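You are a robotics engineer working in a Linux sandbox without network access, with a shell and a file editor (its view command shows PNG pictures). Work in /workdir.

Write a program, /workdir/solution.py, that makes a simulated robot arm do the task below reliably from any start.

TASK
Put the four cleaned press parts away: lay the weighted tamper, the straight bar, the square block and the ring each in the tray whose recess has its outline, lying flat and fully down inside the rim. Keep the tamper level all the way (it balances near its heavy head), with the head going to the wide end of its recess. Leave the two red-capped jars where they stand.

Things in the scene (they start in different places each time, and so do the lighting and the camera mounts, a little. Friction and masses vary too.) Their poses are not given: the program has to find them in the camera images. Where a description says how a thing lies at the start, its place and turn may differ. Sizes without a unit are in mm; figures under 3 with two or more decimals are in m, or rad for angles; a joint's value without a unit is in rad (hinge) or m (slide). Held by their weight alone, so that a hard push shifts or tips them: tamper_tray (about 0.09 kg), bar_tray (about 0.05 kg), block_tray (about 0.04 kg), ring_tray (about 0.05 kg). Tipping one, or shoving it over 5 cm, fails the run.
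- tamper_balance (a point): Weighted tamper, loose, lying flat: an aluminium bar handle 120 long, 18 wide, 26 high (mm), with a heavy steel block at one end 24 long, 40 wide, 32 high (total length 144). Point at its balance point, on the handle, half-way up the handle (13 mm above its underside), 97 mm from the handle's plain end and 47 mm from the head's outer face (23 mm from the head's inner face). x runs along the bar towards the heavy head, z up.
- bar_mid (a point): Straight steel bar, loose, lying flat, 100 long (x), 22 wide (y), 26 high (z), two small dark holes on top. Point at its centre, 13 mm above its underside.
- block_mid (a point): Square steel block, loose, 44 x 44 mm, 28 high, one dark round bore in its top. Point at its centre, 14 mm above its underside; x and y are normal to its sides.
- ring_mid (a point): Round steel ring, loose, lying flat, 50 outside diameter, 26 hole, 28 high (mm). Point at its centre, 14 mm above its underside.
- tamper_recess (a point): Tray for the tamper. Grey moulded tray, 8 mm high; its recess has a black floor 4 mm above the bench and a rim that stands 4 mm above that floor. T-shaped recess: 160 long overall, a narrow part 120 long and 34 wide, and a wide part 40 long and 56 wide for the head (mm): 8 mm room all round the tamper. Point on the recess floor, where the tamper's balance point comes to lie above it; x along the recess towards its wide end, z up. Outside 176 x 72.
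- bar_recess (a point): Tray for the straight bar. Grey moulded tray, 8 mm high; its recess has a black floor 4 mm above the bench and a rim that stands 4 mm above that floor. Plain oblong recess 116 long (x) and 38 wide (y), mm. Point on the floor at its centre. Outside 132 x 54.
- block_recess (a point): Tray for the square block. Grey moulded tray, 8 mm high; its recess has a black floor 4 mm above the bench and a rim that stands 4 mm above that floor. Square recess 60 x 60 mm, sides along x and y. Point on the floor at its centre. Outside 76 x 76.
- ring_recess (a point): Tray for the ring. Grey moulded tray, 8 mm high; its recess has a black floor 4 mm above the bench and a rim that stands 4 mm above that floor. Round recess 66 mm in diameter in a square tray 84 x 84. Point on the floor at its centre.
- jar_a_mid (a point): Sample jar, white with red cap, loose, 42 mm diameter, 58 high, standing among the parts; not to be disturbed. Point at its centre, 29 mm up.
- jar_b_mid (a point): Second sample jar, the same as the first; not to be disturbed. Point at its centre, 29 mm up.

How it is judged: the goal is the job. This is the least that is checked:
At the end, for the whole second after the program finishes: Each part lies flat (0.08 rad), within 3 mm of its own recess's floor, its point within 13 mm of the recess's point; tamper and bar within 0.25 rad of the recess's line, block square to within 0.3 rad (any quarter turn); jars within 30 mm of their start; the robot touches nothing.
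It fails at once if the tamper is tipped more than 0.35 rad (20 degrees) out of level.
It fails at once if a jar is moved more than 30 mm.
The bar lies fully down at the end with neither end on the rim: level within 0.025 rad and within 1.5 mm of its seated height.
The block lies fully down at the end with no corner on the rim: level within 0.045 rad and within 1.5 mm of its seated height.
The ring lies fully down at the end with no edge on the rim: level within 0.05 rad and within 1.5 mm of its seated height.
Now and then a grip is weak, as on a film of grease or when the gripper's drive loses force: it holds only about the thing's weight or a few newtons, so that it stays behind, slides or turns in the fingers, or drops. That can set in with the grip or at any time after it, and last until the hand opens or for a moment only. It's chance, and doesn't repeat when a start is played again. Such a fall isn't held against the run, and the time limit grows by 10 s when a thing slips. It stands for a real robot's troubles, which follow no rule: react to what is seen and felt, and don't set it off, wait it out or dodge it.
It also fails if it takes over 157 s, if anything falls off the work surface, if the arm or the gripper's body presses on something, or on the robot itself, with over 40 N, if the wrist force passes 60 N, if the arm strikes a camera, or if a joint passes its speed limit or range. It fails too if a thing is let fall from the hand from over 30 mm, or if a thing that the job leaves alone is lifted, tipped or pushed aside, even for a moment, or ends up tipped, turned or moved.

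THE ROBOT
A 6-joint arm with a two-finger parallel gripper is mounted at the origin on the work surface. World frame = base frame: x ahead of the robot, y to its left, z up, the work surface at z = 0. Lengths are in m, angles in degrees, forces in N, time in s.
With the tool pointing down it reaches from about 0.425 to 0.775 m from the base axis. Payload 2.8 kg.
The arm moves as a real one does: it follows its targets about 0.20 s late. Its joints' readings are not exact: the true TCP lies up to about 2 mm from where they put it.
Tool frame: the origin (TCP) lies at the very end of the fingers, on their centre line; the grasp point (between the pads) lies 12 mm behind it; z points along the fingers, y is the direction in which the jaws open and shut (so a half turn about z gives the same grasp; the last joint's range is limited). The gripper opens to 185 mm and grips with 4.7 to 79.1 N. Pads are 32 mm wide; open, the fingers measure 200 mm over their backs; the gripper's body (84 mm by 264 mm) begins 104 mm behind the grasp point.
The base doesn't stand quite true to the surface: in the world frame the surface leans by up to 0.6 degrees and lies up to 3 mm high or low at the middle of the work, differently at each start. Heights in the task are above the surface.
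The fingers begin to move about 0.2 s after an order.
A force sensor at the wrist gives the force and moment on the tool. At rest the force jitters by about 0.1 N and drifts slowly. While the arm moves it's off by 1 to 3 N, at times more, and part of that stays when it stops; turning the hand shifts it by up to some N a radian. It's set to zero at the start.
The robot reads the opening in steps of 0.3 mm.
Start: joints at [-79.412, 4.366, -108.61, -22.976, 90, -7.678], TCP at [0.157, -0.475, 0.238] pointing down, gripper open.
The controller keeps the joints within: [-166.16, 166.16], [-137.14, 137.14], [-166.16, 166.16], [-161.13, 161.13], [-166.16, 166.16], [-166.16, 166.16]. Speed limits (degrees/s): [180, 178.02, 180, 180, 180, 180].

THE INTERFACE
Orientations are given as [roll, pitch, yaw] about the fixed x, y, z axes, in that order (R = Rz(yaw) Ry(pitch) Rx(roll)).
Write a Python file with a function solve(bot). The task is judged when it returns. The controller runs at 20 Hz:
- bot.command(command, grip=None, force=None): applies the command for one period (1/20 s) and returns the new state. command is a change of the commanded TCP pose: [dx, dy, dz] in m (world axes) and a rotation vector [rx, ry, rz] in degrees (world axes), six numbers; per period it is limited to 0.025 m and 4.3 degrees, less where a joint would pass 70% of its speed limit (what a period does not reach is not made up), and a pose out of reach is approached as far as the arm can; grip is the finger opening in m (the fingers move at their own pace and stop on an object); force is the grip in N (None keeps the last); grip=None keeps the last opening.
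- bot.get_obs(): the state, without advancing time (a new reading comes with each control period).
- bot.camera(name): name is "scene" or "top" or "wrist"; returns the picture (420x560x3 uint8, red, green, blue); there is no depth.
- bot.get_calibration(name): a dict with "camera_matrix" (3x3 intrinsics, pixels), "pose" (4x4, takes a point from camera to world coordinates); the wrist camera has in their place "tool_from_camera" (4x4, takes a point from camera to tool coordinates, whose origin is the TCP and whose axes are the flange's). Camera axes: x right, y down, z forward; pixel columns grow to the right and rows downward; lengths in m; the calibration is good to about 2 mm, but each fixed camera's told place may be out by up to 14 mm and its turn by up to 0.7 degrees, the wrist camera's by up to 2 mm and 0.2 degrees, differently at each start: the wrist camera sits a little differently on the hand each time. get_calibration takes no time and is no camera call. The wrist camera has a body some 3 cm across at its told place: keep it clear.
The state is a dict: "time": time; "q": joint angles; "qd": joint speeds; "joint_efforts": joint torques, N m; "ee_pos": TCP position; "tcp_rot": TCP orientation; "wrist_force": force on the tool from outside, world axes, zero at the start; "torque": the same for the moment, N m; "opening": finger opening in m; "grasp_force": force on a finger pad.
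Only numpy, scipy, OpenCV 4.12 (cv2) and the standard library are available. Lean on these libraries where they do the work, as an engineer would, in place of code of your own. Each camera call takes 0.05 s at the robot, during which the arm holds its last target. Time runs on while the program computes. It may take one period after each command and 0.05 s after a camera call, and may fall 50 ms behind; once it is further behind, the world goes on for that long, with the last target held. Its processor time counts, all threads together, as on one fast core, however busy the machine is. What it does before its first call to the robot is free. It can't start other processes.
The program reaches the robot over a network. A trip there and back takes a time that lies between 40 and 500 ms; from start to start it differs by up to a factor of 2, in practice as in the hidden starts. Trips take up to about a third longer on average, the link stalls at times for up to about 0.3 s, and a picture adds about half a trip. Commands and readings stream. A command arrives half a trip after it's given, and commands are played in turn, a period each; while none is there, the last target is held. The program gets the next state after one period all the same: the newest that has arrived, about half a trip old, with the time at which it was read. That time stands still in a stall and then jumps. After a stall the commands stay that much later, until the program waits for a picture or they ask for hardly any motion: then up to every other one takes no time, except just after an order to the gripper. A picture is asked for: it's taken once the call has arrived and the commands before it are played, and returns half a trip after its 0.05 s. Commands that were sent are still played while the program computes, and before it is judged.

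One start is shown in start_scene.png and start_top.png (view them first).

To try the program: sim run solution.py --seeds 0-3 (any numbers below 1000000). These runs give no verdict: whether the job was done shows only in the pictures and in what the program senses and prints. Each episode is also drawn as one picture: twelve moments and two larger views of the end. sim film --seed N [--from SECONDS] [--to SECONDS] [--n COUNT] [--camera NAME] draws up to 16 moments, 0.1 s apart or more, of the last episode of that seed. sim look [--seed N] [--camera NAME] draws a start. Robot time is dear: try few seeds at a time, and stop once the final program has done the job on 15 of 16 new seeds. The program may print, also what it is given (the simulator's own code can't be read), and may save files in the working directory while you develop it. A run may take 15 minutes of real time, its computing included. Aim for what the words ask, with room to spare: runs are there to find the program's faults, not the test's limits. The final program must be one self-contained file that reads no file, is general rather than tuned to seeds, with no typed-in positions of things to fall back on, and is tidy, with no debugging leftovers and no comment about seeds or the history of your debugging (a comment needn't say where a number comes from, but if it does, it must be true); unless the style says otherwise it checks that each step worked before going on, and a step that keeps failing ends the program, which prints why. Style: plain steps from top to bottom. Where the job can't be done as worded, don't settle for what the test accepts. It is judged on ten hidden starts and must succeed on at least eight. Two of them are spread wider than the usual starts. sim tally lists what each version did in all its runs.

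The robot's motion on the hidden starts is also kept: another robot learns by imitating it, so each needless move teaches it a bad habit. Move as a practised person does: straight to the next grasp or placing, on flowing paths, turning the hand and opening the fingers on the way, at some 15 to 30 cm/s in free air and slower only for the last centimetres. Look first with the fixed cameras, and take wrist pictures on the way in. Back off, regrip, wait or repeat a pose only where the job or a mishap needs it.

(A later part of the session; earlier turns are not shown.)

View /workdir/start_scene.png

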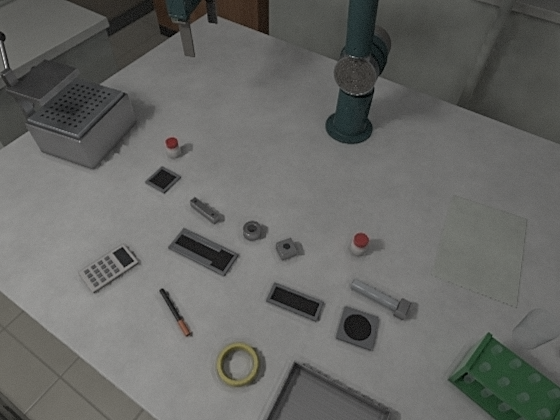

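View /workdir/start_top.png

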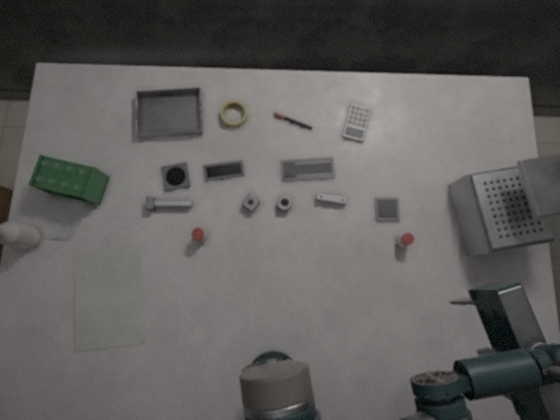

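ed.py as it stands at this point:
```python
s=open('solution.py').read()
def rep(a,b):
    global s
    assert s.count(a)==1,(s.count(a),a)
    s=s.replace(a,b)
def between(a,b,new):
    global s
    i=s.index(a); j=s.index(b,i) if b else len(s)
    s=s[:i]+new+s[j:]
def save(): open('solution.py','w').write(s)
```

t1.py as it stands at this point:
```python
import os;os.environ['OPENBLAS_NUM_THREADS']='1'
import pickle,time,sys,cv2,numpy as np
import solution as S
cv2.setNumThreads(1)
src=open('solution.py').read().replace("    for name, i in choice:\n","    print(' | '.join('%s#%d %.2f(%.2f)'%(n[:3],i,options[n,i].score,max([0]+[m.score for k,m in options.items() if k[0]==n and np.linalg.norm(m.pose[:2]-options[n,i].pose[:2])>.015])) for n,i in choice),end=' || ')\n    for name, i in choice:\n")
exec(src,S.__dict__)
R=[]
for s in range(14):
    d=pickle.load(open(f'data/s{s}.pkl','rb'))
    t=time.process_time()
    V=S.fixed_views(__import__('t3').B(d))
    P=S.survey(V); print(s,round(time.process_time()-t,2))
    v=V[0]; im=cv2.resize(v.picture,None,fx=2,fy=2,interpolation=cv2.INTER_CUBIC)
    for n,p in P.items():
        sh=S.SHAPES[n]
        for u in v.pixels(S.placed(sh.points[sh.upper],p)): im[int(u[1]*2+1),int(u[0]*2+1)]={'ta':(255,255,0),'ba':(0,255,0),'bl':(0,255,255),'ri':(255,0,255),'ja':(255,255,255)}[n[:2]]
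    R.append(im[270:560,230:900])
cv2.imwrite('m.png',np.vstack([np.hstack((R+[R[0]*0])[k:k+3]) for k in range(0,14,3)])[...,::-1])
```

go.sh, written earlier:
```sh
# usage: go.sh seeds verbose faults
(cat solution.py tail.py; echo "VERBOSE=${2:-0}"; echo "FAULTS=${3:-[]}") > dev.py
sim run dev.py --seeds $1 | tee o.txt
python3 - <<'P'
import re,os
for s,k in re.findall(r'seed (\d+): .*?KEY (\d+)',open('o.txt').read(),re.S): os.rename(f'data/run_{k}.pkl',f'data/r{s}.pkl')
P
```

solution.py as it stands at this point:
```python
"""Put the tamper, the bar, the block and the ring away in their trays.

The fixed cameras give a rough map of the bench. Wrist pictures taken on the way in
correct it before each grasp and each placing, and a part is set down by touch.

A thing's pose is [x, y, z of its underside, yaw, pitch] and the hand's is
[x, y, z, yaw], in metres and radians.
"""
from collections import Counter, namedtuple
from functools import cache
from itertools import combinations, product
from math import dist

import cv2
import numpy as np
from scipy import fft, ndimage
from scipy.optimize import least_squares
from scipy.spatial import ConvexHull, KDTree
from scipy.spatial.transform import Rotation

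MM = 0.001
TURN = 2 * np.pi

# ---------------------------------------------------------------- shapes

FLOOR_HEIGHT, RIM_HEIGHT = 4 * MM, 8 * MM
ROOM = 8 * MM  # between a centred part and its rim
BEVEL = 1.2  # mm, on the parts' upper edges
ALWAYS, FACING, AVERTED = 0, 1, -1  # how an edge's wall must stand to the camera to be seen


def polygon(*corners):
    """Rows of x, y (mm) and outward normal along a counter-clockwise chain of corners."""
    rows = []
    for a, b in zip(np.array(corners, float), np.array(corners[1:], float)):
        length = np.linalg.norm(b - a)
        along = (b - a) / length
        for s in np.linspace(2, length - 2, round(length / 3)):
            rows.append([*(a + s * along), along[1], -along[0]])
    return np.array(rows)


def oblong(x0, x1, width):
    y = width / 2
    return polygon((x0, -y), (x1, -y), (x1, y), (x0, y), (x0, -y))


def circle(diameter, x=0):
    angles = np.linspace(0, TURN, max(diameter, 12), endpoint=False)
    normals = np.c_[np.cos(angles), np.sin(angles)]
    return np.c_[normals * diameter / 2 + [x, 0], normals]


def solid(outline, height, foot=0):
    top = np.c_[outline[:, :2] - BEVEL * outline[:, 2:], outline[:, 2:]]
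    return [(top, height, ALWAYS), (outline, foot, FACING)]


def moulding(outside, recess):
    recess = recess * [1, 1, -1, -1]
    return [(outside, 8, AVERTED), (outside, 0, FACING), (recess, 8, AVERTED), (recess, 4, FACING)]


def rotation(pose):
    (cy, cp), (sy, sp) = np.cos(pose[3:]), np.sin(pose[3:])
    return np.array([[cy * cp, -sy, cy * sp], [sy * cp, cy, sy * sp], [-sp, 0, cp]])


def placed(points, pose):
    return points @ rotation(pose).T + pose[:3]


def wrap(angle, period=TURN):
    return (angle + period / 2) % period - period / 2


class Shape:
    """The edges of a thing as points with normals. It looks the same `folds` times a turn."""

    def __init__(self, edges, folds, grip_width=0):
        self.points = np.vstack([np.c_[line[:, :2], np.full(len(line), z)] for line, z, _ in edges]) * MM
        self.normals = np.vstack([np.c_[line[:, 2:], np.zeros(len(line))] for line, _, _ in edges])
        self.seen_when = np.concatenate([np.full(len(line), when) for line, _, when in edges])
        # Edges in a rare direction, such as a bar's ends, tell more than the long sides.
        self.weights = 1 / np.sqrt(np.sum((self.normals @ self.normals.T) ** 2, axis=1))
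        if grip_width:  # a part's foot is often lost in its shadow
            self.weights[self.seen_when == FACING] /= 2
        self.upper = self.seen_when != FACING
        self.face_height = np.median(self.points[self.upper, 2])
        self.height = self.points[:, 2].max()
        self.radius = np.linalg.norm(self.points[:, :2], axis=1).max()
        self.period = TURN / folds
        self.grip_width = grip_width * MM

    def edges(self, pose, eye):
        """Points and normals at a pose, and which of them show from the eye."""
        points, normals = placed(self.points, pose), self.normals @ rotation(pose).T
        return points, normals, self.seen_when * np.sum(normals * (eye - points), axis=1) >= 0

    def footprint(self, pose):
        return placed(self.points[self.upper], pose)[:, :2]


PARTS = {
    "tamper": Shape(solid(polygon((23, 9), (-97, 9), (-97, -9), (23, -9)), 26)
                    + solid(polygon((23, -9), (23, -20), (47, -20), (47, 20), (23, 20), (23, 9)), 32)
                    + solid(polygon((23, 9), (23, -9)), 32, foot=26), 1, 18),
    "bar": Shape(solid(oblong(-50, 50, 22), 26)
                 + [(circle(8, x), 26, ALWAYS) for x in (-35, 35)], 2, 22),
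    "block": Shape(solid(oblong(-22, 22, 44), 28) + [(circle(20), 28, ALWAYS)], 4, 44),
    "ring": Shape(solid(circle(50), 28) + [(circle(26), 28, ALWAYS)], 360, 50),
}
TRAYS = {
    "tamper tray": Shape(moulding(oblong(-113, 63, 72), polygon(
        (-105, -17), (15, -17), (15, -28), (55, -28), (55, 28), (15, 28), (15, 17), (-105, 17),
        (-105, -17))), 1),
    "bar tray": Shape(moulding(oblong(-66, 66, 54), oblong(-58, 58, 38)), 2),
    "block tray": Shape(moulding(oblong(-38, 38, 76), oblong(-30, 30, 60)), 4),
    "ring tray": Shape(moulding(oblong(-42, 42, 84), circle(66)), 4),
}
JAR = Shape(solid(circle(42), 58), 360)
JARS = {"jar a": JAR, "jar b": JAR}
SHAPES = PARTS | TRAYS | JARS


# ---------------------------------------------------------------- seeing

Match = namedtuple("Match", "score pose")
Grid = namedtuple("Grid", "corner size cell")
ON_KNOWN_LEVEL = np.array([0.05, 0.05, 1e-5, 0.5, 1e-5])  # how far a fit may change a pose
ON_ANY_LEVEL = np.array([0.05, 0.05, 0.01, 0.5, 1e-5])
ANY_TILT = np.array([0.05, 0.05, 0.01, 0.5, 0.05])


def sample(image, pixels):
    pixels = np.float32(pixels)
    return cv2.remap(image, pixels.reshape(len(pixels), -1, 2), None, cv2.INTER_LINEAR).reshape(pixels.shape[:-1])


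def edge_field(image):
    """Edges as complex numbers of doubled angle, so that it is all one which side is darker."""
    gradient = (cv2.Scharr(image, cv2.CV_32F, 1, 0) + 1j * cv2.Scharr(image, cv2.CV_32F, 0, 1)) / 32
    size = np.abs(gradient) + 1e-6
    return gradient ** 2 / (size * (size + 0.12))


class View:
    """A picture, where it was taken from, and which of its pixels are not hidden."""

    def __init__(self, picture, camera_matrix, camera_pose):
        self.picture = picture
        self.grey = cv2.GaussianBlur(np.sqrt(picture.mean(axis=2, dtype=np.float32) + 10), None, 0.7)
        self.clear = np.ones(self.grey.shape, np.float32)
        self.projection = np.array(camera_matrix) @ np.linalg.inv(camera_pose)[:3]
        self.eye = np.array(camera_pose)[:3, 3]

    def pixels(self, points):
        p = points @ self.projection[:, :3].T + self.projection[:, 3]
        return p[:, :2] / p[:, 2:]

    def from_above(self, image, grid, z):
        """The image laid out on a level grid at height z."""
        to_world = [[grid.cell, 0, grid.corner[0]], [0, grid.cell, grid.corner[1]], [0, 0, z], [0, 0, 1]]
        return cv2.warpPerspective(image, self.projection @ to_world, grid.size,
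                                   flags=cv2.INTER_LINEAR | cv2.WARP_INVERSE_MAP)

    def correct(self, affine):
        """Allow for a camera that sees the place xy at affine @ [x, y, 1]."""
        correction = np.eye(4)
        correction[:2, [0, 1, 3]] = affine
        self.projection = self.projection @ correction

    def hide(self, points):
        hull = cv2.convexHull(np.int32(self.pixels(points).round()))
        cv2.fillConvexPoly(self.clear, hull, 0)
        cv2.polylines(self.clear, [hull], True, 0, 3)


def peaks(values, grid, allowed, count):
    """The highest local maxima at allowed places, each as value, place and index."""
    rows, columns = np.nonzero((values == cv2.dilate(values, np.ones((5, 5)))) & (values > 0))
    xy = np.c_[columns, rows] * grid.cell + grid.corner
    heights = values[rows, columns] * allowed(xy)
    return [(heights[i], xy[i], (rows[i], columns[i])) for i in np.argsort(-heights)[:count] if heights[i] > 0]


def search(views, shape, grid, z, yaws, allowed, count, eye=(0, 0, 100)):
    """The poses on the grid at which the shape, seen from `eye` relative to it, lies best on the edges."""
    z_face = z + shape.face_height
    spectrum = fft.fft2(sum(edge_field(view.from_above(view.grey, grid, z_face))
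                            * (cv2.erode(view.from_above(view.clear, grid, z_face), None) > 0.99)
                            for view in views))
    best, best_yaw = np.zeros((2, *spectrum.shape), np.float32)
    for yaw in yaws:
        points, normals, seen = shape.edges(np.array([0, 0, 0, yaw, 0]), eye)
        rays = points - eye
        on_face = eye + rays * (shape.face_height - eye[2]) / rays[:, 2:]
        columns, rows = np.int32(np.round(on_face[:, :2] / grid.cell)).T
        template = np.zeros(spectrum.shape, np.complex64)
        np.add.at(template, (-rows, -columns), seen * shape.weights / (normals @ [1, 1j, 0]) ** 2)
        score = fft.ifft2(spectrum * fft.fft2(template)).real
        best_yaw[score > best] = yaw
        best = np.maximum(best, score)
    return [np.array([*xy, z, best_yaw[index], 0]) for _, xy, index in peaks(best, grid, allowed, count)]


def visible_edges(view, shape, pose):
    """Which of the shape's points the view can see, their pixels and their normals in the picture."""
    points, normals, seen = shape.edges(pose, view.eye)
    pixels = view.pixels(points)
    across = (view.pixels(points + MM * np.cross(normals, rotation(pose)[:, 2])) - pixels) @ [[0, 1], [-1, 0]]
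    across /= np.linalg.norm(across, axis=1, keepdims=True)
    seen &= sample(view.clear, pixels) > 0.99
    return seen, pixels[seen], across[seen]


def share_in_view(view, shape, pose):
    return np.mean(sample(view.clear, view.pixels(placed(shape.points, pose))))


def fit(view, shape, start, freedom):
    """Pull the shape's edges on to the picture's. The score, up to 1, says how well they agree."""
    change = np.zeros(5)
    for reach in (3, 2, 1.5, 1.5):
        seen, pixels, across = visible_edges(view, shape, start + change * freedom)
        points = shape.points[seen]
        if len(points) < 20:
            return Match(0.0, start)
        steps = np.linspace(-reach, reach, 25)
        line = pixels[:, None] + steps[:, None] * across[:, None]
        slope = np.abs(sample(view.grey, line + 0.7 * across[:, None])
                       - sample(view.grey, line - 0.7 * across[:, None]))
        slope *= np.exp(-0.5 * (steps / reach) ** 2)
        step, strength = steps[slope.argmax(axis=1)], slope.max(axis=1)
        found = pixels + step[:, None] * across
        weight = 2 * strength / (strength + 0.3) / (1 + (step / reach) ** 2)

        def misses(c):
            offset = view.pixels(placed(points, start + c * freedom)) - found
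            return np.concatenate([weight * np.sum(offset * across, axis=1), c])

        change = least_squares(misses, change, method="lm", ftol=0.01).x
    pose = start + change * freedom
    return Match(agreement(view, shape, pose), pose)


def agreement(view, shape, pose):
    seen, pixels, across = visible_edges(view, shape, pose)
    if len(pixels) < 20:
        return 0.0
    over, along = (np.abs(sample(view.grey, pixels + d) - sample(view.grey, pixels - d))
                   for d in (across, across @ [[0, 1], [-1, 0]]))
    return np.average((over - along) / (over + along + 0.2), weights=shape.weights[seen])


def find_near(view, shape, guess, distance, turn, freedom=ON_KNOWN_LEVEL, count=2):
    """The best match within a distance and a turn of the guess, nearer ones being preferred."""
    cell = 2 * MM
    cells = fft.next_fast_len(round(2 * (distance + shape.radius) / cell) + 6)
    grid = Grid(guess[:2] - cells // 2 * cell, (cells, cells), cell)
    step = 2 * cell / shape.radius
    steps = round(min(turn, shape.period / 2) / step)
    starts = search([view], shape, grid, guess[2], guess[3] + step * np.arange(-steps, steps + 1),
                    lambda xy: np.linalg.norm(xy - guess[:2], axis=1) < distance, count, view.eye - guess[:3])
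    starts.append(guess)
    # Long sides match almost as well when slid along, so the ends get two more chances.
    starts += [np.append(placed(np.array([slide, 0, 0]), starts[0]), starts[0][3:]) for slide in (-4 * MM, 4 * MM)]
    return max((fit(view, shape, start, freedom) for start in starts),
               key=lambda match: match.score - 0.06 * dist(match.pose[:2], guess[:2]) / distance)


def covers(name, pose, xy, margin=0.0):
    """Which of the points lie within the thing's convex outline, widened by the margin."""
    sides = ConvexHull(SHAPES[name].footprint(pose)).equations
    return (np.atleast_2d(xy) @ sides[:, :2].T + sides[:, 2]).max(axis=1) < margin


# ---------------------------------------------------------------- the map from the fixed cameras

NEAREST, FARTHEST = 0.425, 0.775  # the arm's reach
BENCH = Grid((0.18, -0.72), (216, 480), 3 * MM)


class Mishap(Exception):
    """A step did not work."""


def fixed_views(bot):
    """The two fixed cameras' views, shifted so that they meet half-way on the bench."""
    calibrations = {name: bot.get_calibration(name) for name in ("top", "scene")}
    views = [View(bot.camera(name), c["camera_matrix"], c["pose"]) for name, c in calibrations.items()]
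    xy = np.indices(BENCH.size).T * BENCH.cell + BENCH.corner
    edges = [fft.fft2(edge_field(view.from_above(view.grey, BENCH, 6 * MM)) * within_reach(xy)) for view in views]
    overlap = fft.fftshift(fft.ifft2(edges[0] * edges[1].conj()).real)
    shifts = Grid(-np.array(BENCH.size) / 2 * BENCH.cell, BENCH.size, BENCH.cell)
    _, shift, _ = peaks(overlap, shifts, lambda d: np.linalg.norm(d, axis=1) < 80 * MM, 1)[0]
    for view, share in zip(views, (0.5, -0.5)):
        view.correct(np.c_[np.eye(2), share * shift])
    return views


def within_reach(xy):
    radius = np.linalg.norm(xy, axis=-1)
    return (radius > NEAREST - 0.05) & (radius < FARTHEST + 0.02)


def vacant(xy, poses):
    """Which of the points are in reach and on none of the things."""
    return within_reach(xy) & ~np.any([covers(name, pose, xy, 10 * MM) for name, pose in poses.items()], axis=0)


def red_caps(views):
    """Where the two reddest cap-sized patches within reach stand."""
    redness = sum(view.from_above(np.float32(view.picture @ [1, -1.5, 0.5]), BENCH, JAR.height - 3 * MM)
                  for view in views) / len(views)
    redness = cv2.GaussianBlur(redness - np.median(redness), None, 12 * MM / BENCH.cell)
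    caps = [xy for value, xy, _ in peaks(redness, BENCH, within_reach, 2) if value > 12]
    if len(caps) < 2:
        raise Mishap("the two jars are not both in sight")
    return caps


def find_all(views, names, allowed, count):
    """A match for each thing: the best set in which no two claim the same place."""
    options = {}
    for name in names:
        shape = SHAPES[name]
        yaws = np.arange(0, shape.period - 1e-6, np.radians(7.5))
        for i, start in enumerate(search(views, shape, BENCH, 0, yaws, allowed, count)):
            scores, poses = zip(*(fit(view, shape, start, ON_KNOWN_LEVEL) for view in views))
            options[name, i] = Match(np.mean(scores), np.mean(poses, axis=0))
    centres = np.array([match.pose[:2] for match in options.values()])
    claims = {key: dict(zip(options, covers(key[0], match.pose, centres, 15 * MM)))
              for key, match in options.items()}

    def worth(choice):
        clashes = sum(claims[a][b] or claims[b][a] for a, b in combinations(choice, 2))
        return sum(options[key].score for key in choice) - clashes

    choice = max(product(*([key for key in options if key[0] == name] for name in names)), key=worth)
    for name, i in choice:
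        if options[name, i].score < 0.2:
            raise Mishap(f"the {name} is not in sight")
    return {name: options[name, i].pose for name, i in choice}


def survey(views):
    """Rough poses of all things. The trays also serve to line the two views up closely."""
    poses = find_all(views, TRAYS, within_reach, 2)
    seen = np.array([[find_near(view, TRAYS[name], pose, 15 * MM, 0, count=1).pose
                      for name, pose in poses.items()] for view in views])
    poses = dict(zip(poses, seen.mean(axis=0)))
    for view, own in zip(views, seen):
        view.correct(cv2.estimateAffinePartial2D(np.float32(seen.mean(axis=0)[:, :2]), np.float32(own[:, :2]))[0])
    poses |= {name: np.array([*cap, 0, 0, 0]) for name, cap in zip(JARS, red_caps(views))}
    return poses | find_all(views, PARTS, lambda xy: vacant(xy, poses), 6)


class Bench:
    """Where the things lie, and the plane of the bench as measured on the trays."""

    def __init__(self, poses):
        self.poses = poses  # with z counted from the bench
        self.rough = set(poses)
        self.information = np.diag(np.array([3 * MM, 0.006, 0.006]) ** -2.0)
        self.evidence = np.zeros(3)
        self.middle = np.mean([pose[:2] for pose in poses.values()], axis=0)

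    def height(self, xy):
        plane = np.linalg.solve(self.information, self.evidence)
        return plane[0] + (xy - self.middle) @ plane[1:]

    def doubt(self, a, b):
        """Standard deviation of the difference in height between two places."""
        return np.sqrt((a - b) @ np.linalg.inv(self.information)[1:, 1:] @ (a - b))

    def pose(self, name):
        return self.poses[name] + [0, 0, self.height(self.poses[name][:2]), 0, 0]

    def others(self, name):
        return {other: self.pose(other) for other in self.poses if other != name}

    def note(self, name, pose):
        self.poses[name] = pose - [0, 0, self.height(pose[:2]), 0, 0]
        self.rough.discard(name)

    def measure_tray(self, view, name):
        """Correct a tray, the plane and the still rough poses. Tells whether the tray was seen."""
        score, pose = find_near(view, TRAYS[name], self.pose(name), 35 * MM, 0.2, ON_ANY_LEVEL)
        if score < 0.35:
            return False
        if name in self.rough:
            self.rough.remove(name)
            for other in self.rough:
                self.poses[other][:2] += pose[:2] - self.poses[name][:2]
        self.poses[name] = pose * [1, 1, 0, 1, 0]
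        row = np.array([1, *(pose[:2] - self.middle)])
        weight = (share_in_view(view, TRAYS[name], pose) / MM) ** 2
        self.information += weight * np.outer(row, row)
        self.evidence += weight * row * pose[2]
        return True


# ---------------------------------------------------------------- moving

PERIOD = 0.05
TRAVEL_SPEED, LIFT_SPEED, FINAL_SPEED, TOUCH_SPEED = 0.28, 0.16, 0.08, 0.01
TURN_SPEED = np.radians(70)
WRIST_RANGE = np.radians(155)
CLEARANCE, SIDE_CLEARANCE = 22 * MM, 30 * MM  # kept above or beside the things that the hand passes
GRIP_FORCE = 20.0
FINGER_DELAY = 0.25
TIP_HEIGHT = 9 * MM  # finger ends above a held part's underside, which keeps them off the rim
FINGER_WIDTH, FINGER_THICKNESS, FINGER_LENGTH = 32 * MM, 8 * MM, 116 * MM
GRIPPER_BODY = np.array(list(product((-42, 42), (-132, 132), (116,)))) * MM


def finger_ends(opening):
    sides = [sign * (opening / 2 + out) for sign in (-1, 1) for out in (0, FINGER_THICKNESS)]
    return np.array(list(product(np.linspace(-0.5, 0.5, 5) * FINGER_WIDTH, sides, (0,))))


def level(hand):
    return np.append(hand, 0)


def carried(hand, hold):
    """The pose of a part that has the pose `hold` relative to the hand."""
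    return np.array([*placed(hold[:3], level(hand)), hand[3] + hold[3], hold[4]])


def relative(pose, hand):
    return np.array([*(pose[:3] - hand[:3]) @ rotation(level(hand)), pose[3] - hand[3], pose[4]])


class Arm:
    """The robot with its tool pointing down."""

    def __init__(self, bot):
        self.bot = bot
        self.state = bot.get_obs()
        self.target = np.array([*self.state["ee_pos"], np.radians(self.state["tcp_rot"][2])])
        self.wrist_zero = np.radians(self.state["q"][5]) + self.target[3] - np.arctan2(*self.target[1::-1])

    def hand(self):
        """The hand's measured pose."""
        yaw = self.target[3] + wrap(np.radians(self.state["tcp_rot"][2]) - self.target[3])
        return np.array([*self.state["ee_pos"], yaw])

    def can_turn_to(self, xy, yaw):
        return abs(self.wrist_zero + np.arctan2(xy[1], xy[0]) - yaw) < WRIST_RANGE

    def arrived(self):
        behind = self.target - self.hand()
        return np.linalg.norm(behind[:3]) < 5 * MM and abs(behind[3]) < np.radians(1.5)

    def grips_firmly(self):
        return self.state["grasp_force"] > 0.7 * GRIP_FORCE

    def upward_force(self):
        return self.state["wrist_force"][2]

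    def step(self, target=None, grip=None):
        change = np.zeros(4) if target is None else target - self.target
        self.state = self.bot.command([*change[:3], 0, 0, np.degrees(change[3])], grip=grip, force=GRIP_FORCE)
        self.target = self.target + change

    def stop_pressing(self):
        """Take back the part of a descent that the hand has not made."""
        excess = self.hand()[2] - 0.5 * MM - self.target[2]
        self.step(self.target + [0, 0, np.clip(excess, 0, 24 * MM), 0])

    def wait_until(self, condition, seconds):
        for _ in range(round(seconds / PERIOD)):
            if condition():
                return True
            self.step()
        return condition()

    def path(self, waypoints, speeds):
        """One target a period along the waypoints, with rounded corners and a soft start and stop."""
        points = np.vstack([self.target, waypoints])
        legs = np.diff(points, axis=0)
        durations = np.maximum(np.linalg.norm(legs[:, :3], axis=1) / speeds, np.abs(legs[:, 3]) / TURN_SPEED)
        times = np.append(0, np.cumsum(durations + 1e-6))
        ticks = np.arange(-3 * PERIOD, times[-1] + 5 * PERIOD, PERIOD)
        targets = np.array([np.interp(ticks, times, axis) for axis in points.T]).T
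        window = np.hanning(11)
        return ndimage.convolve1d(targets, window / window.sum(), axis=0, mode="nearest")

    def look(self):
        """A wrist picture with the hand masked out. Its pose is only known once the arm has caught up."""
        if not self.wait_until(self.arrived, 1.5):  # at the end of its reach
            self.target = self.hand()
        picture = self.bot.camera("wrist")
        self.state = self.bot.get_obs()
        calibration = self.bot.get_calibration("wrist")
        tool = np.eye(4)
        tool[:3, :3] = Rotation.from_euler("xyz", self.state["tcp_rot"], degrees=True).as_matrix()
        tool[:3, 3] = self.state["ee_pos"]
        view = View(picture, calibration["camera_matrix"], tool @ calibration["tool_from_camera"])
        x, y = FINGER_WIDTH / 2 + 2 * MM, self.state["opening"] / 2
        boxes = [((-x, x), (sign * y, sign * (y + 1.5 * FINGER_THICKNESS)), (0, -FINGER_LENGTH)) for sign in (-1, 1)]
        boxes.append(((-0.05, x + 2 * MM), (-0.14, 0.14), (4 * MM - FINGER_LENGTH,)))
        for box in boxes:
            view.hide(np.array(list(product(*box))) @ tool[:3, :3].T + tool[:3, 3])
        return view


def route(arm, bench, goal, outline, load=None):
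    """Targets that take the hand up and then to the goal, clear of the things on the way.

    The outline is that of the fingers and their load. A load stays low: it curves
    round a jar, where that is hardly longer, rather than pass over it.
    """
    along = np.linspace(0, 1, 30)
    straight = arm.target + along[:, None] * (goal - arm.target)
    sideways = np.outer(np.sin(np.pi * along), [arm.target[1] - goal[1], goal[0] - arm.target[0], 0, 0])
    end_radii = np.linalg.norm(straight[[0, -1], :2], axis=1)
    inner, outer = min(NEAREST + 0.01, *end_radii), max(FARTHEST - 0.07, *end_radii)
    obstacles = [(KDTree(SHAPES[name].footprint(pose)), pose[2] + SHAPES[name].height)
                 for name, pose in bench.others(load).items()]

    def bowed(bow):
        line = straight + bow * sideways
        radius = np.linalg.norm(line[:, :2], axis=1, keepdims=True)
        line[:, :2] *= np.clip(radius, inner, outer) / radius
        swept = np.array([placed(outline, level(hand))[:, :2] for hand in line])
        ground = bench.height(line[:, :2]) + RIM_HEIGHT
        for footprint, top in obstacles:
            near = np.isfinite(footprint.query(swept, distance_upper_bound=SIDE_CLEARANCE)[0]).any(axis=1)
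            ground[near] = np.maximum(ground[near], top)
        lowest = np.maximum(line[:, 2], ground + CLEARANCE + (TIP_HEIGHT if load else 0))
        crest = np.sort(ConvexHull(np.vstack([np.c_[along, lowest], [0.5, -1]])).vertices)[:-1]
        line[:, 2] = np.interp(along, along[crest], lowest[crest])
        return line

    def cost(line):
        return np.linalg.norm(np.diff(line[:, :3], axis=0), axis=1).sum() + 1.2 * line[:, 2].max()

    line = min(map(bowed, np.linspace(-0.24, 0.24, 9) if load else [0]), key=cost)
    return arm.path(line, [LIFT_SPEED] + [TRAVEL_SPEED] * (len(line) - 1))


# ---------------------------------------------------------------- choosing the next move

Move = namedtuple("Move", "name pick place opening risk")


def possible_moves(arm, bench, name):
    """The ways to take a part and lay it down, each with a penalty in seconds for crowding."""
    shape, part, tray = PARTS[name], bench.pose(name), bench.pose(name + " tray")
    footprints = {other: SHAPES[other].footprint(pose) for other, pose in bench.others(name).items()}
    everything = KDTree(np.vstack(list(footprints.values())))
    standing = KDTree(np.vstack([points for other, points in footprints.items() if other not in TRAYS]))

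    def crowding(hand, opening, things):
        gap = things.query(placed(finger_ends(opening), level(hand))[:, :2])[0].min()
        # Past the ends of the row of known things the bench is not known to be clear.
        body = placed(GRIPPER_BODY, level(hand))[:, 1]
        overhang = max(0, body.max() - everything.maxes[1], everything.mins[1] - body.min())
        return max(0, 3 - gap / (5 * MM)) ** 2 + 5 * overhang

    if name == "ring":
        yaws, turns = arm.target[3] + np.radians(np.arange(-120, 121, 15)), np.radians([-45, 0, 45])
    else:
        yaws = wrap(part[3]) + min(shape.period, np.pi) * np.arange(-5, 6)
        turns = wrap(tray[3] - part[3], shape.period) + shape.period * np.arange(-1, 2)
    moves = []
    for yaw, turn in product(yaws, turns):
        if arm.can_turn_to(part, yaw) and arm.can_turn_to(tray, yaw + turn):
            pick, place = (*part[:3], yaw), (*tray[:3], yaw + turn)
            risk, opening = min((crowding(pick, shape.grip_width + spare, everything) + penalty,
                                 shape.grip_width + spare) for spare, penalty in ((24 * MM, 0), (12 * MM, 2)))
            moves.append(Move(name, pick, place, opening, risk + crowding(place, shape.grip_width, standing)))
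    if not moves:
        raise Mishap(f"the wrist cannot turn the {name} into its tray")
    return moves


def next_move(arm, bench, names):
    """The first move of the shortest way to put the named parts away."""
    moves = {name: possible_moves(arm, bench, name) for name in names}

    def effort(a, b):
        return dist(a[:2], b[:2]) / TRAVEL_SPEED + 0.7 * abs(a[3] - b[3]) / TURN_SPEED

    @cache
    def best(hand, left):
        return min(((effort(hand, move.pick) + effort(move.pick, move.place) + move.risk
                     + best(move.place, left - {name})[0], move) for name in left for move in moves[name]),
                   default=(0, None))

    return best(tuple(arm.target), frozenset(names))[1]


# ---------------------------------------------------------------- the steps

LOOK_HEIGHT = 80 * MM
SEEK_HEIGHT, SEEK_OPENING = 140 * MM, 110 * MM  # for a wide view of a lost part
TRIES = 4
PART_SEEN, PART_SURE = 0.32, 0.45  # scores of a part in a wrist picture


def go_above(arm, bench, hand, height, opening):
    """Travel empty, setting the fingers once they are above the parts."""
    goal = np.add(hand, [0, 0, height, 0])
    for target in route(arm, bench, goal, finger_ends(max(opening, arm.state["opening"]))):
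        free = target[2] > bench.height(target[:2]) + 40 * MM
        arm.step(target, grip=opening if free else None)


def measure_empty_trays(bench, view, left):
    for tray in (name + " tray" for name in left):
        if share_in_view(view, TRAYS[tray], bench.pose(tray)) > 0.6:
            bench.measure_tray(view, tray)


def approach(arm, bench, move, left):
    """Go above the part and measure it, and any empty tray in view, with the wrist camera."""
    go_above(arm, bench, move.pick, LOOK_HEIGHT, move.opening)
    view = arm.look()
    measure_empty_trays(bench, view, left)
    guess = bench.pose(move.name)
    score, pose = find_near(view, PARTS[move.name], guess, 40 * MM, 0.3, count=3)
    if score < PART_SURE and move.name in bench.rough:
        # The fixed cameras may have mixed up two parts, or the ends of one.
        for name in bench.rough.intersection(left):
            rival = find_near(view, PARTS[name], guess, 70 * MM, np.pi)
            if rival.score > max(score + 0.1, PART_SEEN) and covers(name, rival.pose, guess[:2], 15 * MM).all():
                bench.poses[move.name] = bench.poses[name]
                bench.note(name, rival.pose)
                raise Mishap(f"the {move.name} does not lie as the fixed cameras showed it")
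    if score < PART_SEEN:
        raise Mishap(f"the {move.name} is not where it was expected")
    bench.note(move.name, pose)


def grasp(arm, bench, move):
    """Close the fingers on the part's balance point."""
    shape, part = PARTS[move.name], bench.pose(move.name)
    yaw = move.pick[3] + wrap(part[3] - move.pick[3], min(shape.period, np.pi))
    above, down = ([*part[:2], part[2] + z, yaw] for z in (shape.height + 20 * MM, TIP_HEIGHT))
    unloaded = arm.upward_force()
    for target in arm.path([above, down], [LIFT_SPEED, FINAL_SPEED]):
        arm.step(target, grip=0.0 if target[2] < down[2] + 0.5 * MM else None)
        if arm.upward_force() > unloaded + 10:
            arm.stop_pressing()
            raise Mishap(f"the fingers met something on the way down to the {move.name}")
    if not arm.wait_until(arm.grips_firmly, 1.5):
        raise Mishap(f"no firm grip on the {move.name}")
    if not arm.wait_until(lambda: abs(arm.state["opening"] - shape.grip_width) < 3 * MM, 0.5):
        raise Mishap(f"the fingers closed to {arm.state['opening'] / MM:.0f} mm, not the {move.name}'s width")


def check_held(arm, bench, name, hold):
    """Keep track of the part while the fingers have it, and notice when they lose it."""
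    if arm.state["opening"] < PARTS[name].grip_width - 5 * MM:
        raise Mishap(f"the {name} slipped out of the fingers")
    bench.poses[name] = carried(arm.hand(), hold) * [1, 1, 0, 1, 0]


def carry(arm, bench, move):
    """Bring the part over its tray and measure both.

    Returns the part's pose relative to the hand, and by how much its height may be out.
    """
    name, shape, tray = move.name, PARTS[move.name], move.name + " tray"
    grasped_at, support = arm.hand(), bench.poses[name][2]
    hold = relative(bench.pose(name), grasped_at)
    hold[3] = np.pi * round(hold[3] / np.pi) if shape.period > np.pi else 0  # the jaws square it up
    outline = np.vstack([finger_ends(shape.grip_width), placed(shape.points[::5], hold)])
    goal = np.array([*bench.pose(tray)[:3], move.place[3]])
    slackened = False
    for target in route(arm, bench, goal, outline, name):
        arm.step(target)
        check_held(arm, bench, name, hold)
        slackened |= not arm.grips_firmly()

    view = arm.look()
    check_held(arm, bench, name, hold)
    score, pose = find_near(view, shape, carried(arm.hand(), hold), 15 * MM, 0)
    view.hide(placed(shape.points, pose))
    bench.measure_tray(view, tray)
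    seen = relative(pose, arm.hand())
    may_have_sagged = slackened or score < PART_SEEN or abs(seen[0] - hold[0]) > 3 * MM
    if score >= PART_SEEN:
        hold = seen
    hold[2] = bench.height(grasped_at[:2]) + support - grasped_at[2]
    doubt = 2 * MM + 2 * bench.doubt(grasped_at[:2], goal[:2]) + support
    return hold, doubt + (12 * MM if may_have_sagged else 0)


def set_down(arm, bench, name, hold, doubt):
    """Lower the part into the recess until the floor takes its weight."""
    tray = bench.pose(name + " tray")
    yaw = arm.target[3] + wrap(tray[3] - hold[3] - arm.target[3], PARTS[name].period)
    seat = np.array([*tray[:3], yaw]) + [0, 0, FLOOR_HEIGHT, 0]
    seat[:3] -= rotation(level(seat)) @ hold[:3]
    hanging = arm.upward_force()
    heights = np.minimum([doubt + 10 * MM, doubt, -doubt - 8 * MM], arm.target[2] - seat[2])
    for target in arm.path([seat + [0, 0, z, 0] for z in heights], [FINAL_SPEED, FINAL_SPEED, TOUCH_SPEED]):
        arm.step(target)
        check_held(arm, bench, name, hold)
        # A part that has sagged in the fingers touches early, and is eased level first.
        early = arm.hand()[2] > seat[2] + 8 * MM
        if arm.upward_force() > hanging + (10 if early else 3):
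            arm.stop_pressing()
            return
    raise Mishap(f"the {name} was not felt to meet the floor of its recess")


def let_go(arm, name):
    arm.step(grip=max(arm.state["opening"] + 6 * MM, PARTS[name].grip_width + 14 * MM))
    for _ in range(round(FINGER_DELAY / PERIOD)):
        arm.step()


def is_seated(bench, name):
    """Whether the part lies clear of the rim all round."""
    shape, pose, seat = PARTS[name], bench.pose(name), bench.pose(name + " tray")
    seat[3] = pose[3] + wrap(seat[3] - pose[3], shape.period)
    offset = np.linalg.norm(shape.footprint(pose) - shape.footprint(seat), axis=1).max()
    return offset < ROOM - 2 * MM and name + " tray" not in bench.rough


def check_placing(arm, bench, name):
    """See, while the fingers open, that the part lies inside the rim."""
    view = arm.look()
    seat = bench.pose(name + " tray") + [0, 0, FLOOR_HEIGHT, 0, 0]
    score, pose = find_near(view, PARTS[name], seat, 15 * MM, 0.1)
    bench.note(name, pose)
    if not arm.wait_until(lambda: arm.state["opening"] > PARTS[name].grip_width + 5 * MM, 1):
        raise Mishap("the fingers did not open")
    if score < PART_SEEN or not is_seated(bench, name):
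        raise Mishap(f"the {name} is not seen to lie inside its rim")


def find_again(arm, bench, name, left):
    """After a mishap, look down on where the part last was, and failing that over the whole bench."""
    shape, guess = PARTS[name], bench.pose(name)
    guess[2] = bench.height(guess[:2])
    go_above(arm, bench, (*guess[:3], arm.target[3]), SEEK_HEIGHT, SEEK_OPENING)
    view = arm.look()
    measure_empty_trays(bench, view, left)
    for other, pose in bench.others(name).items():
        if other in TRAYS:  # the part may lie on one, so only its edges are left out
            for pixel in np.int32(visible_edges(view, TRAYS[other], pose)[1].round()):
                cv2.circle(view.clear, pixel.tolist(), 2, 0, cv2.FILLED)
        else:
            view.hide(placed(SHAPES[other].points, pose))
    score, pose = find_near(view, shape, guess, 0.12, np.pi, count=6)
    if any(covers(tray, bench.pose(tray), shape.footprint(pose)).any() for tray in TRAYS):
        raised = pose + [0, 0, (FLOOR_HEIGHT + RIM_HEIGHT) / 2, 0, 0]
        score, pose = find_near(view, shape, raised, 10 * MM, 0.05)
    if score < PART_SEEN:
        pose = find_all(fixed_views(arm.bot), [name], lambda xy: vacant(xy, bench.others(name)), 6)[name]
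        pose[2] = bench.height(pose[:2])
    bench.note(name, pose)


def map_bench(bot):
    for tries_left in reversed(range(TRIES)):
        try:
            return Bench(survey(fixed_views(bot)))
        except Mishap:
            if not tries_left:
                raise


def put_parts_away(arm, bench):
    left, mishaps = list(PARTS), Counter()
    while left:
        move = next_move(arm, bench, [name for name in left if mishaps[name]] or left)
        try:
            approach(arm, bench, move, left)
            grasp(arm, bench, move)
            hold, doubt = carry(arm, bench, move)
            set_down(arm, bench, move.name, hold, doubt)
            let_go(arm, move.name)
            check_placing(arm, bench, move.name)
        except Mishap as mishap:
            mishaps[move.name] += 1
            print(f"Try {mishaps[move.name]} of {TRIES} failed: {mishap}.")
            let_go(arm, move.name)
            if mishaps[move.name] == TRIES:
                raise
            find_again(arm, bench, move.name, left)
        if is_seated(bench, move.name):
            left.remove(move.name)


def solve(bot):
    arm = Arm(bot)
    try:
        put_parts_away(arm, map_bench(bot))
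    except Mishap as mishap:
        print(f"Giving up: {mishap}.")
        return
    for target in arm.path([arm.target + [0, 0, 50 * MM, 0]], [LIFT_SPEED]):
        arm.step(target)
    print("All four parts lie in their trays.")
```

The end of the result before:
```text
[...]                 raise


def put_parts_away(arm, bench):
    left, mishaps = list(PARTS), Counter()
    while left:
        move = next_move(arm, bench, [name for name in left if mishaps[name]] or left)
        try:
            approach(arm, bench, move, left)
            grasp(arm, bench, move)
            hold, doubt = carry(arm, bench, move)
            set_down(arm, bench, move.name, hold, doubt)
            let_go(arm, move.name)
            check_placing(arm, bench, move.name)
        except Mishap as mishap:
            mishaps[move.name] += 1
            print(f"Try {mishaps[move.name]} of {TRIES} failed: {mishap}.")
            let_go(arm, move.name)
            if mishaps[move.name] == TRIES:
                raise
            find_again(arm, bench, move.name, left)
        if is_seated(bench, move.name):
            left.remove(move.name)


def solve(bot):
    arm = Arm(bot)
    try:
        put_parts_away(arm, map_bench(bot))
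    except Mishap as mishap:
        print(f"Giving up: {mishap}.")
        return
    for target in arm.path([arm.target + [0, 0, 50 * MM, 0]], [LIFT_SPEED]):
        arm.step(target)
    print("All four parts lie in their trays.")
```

```bash
cd /workdir; python3 - <<'E'
from ed import *
import ed,re
rep('''A thing's pose is [x, y, z of its underside, yaw, pitch] and the hand's is
[x, y, z, yaw], in metres and radians.''','''A pose is [x, y, z, yaw] in metres and radians, z being that of a thing's underside
or of the finger ends. The job's steps are in put_parts_away, near the end.''')
between('def rotation','def placed','''def rotation(pose):
    cos, sin = np.cos(pose[3]), np.sin(pose[3])
    return np.array([[cos, -sin, 0], [sin, cos, 0], [0, 0, 1]])


''')
between('ON_KNOWN_LEVEL = ','\n\ndef sample','''ON_KNOWN_LEVEL = np.array([0.05, 0.05, 1e-5, 0.5])  # how freely a fit may change a pose
ON_ANY_LEVEL = np.array([0.05, 0.05, 0.01, 0.5])
QUARTER_TURN = np.array([[0, 1], [-1, 0]])
''')
rep("np.array([0, 0, 0, yaw, 0])","np.array([0, 0, 0, yaw])")
rep("best_yaw[index], 0]","best_yaw[index]]")
rep("np.cross(normals, rotation(pose)[:, 2])","np.cross(normals, [0, 0, 1])")
ed.s=ed.s.replace("@ [[0, 1], [-1, 0]]","@ QUARTER_TURN")
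rep("np.zeros(5)","np.zeros(4)")
rep("np.array([*cap, 0, 0, 0])","np.array([*cap, 0, 0])")
ed.s=ed.s.replace("[1, 1, 0, 1, 0]","[1, 1, 0, 1]")
rep("self.poses[name][:2]), 0, 0]","self.poses[name][:2]), 0]")
rep("self.height(pose[:2]), 0, 0]","self.height(pose[:2]), 0]")
rep("[0, 0, FLOOR_HEIGHT, 0, 0]","[0, 0, FLOOR_HEIGHT, 0]")
rep("RIM_HEIGHT) / 2, 0, 0]","RIM_HEIGHT) / 2, 0]")
between('def level(','def carried','')
ed.s=re.sub(r'\blevel\((hand|seat)\)',r'\1',ed.s)
rep(", hold[4]])","])"); rep(", pose[4]])","])")
rep("        hold = seen\n","        hold[:2] = seen[:2]\n")
rep('''class Mishap(Exception):
    """A step did not work."""


''','')
rep('''TURN = 2 * np.pi
''','''TURN = 2 * np.pi


class Mishap(Exception):
    """A step did not work."""

''')
rep('''def solid(outline, height, foot=0):
''','''def solid(outline, height, foot=0):
    """The upper and lower edges of an upright prism."""
''')
rep('''def moulding(outside, recess):
''','''def moulding(outside, recess):
    """The edges at which a tray's rim shows against the bench and against its floor."""
''')
rep("so that it is all one which side is darker","so that it does not matter which side is darker")
rep('''def agreement(view, shape, pose):
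''','''def agreement(view, shape, pose):
    """How much more the picture changes across the shape's edges than along them."""
''')
rep('''def relative(pose, hand):
''','''def relative(pose, hand):
    """A part's pose as seen from the hand."""
''')
rep('''def let_go(arm, name):
''','''def let_go(arm, name):
    """Open the fingers just enough to free the part."""
''')
rep('''def put_parts_away(arm, bench):
''','''def put_parts_away(arm, bench):
    """Take each part to its tray. After a mishap, find the part and try it again."""
''')
rep("self.rough = set(poses)\n","self.rough = set(poses)  # not yet seen by the wrist camera\n")
rep("        self.information = np.diag","        # Normal equations for the plane's height and two slopes, starting from a level bench.\n        self.information = np.diag")
rep("  # at the end of its reach","  # the target is out of reach")
rep("JAR = Shape(solid(circle(42), 58), 360)","JAR = Shape(solid(circle(42), 58), folds=360)")
rep("foot=26), 1, 18)","foot=26), folds=1, grip_width=18)");rep("35)], 2, 22)","35)], folds=2, grip_width=22)")
rep("], 4, 44)","], folds=4, grip_width=44)");rep("], 360, 50)","], folds=360, grip_width=50)")
rep("-17))), 1)","-17))), folds=1)");rep("38)), 2)","38)), folds=2)");rep("60)), 4)","60)), folds=4)");rep("66)), 4)","66)), folds=4)")
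save()
E
sed -n '/^def find_all/,/def look/p' solution.py; grep -n ", 0, 0\]" solution.py; python3 t1.py | cut -d'|' -f6- | head -3 && bash go.sh 5 0 "[('carry bar',18),('carry tamper',24),('carry ring',22),('carry block',30)]"
```

```text
def find_all(views, names, allowed, count):
    """A match for each thing: the best set in which no two claim the same place."""
    options = {}
    for name in names:
        shape = SHAPES[name]
        yaws = np.arange(0, shape.period - 1e-6, np.radians(7.5))
        for i, start in enumerate(search(views, shape, BENCH, 0, yaws, allowed, count)):
            scores, poses = zip(*(fit(view, shape, start, ON_KNOWN_LEVEL) for view in views))
            options[name, i] = Match(np.mean(scores), np.mean(poses, axis=0))
    centres = np.array([match.pose[:2] for match in options.values()])
    claims = {key: dict(zip(options, covers(key[0], match.pose, centres, 15 * MM)))
              for key, match in options.items()}

    def worth(choice):
        clashes = sum(claims[a][b] or claims[b][a] for a, b in combinations(choice, 2))
        return sum(options[key].score for key in choice) - clashes

    choice = max(product(*([key for key in options if key[0] == name] for name in names)), key=worth)
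    for name, i in choice:
        if options[name, i].score < 0.2:
            raise Mishap(f"the {name} is not in sight")
    return {name: options[name, i].pose for name, i in choice}


def survey(views):
    """Rough poses of all things. The trays also serve to line the two views up closely."""
    poses = find_all(views, TRAYS, within_reach, 2)
    seen = np.array([[find_near(view, TRAYS[name], pose, 15 * MM, 0, count=1).pose
                      for name, pose in poses.items()] for view in views])
    poses = dict(zip(poses, seen.mean(axis=0)))
    for view, own in zip(views, seen):
        view.correct(cv2.estimateAffinePartial2D(np.float32(seen.mean(axis=0)[:, :2]), np.float32(own[:, :2]))[0])
    poses |= {name: np.array([*cap, 0, 0]) for name, cap in zip(JARS, red_caps(views))}
    return poses | find_all(views, PARTS, lambda xy: vacant(xy, poses), 6)


class Bench:
    """Where the things lie, and the plane of the bench as measured on the trays."""

    def __init__(self, poses):
        self.poses = poses  # with z counted from the bench
        self.rough = set(poses)  # not yet seen by the wrist camera
        # Normal equations for the plane's height and two slopes, starting from a level bench.
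        self.information = np.diag(np.array([3 * MM, 0.006, 0.006]) ** -2.0)
        self.evidence = np.zeros(3)
        self.middle = np.mean([pose[:2] for pose in poses.values()], axis=0)

    def height(self, xy):
        plane = np.linalg.solve(self.information, self.evidence)
        return plane[0] + (xy - self.middle) @ plane[1:]

    def doubt(self, a, b):
        """Standard deviation of the difference in height between two places."""
        return np.sqrt((a - b) @ np.linalg.inv(self.information)[1:, 1:] @ (a - b))

    def pose(self, name):
        return self.poses[name] + [0, 0, self.height(self.poses[name][:2]), 0]

    def others(self, name):
        return {other: self.pose(other) for other in self.poses if other != name}

    def note(self, name, pose):
        self.poses[name] = pose - [0, 0, self.height(pose[:2]), 0]
        self.rough.discard(name)

    def measure_tray(self, view, name):
        """Correct a tray, the plane and the still rough poses. Tells whether the tray was seen."""
        score, pose = find_near(view, TRAYS[name], self.pose(name), 35 * MM, 0.2, ON_ANY_LEVEL)
        if score < 0.35:
            return False
        if name in self.rough:
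            self.rough.remove(name)
            for other in self.rough:
                self.poses[other][:2] += pose[:2] - self.poses[name][:2]
        self.poses[name] = pose * [1, 1, 0, 1]
        row = np.array([1, *(pose[:2] - self.middle)])
        weight = (share_in_view(view, TRAYS[name], pose) / MM) ** 2
        self.information += weight * np.outer(row, row)
        self.evidence += weight * row * pose[2]
        return True


# ---------------------------------------------------------------- moving

PERIOD = 0.05
TRAVEL_SPEED, LIFT_SPEED, FINAL_SPEED, TOUCH_SPEED = 0.28, 0.16, 0.08, 0.01
TURN_SPEED = np.radians(70)
WRIST_RANGE = np.radians(155)
CLEARANCE, SIDE_CLEARANCE = 22 * MM, 30 * MM  # kept above or beside the things that the hand passes
GRIP_FORCE = 20.0
FINGER_DELAY = 0.25
TIP_HEIGHT = 9 * MM  # finger ends above a held part's underside, which keeps them off the rim
FINGER_WIDTH, FINGER_THICKNESS, FINGER_LENGTH = 32 * MM, 8 * MM, 116 * MM
GRIPPER_BODY = np.array(list(product((-42, 42), (-132, 132), (116,)))) * MM


def finger_ends(opening):
    sides = [sign * (opening / 2 + out) for sign in (-1, 1) for out in (0, FINGER_THICKNESS)]
    return np.array(list(product(np.linspace(-0.5, 0.5, 5) * FINGER_WIDTH, sides, (0,))))


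def carried(hand, hold):
    """The pose of a part that has the pose `hold` relative to the hand."""
    return np.array([*placed(hold[:3], hand), hand[3] + hold[3]])


def relative(pose, hand):
    """A part's pose as seen from the hand."""
    return np.array([*(pose[:3] - hand[:3]) @ rotation(hand), pose[3] - hand[3]])


class Arm:
    """The robot with its tool pointing down."""

    def __init__(self, bot):
        self.bot = bot
        self.state = bot.get_obs()
        self.target = np.array([*self.state["ee_pos"], np.radians(self.state["tcp_rot"][2])])
        self.wrist_zero = np.radians(self.state["q"][5]) + self.target[3] - np.arctan2(*self.target[1::-1])

    def hand(self):
        """The hand's measured pose."""
        yaw = self.target[3] + wrap(np.radians(self.state["tcp_rot"][2]) - self.target[3])
        return np.array([*self.state["ee_pos"], yaw])

    def can_turn_to(self, xy, yaw):
        return abs(self.wrist_zero + np.arctan2(xy[1], xy[0]) - yaw) < WRIST_RANGE

    def arrived(self):
        behind = self.target - self.hand()
        return np.linalg.norm(behind[:3]) < 5 * MM and abs(behind[3]) < np.radians(1.5)

    def grips_firmly(self):
        return self.state["grasp_force"] > 0.7 * GRIP_FORCE

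    def upward_force(self):
        return self.state["wrist_force"][2]

    def step(self, target=None, grip=None):
        change = np.zeros(4) if target is None else target - self.target
        self.state = self.bot.command([*change[:3], 0, 0, np.degrees(change[3])], grip=grip, force=GRIP_FORCE)
        self.target = self.target + change

    def stop_pressing(self):
        """Take back the part of a descent that the hand has not made."""
        excess = self.hand()[2] - 0.5 * MM - self.target[2]
        self.step(self.target + [0, 0, np.clip(excess, 0, 24 * MM), 0])

    def wait_until(self, condition, seconds):
        for _ in range(round(seconds / PERIOD)):
            if condition():
                return True
            self.step()
        return condition()

    def path(self, waypoints, speeds):
        """One target a period along the waypoints, with rounded corners and a soft start and stop."""
        points = np.vstack([self.target, waypoints])
        legs = np.diff(points, axis=0)
        durations = np.maximum(np.linalg.norm(legs[:, :3], axis=1) / speeds, np.abs(legs[:, 3]) / TURN_SPEED)
        times = np.append(0, np.cumsum(durations + 1e-6))
        ticks = np.arange(-3 * PERIOD, times[-1] + 5 * PERIOD, PERIOD)
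        targets = np.array([np.interp(ticks, times, axis) for axis in points.T]).T
        window = np.hanning(11)
        return ndimage.convolve1d(targets, window / window.sum(), axis=0, mode="nearest")

    def look(self):
275:    starts += [np.append(placed(np.array([slide, 0, 0]), starts[0]), starts[0][3:]) for slide in (-4 * MM, 4 * MM)]
359:    poses |= {name: np.array([*cap, 0, 0]) for name, cap in zip(JARS, red_caps(views))}
520:    sideways = np.outer(np.sin(np.pi * along), [arm.target[1] - goal[1], goal[0] - arm.target[0], 0, 0])
 tam#0 0.41(0.34) | bar#0 0.43(0.28) | blo#0 0.47(0.29) | rin#0 0.53(0.37) || 0 1.21
 tam#0 0.41(0.33) | bar#0 0.52(0.32) | blo#0 0.51(0.31) | rin#0 0.48(0.45) || 1 1.14
 tam#3 0.35(0.34) | bar#0 0.49(0.33) | blo#0 0.45(0.33) | rin#0 0.57(0.42) || 2 1.5
seed 5: ran (39.54 s, 2.13 s of it while the program computed)
  peaks (forces smoothed over 0.04 s; joint_speed as a share of its limit): {'wrist_N': 19.28, 'joint_speed': 0.38}
  printed:
    1.5 approach ring yaw [-86.7 -86.7] risk 0.4
      INJECT drop carry ring
    Try 1 of 4 failed: the ring slipped out of the fingers.
    9.5 approach ring yaw [-161.7 -161.7] risk 0.1
       touch err 4.4 doubt 6.9 hold [  0.2  -0.9 -10.4] [0.]
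    17.3 approach block yaw [-146.6  -99.2] risk 0.1
      INJECT drop carry block
    Try 1 of 4 failed: the block slipped out of the fingers.
    26.0 approach block yaw [-32.7  -9.4] risk 7.8
    Try 2 of 4 failed: the block is not where it was expected.
    30.4 approach block yaw [-121.2  -99. ] risk 0.4
    Try 3 of 4 failed: the block is not where it was expected.
    35.1 approach block yaw [-35.4 -99. ] risk 7.0
    Try 4 of 4 failed: the block is not where it was expected.
    Giving up: the block is not where it was expected.
    KEY 389323
seed 5 drawn, picture: /workdir/pics/film_30_5.png
1 run
```

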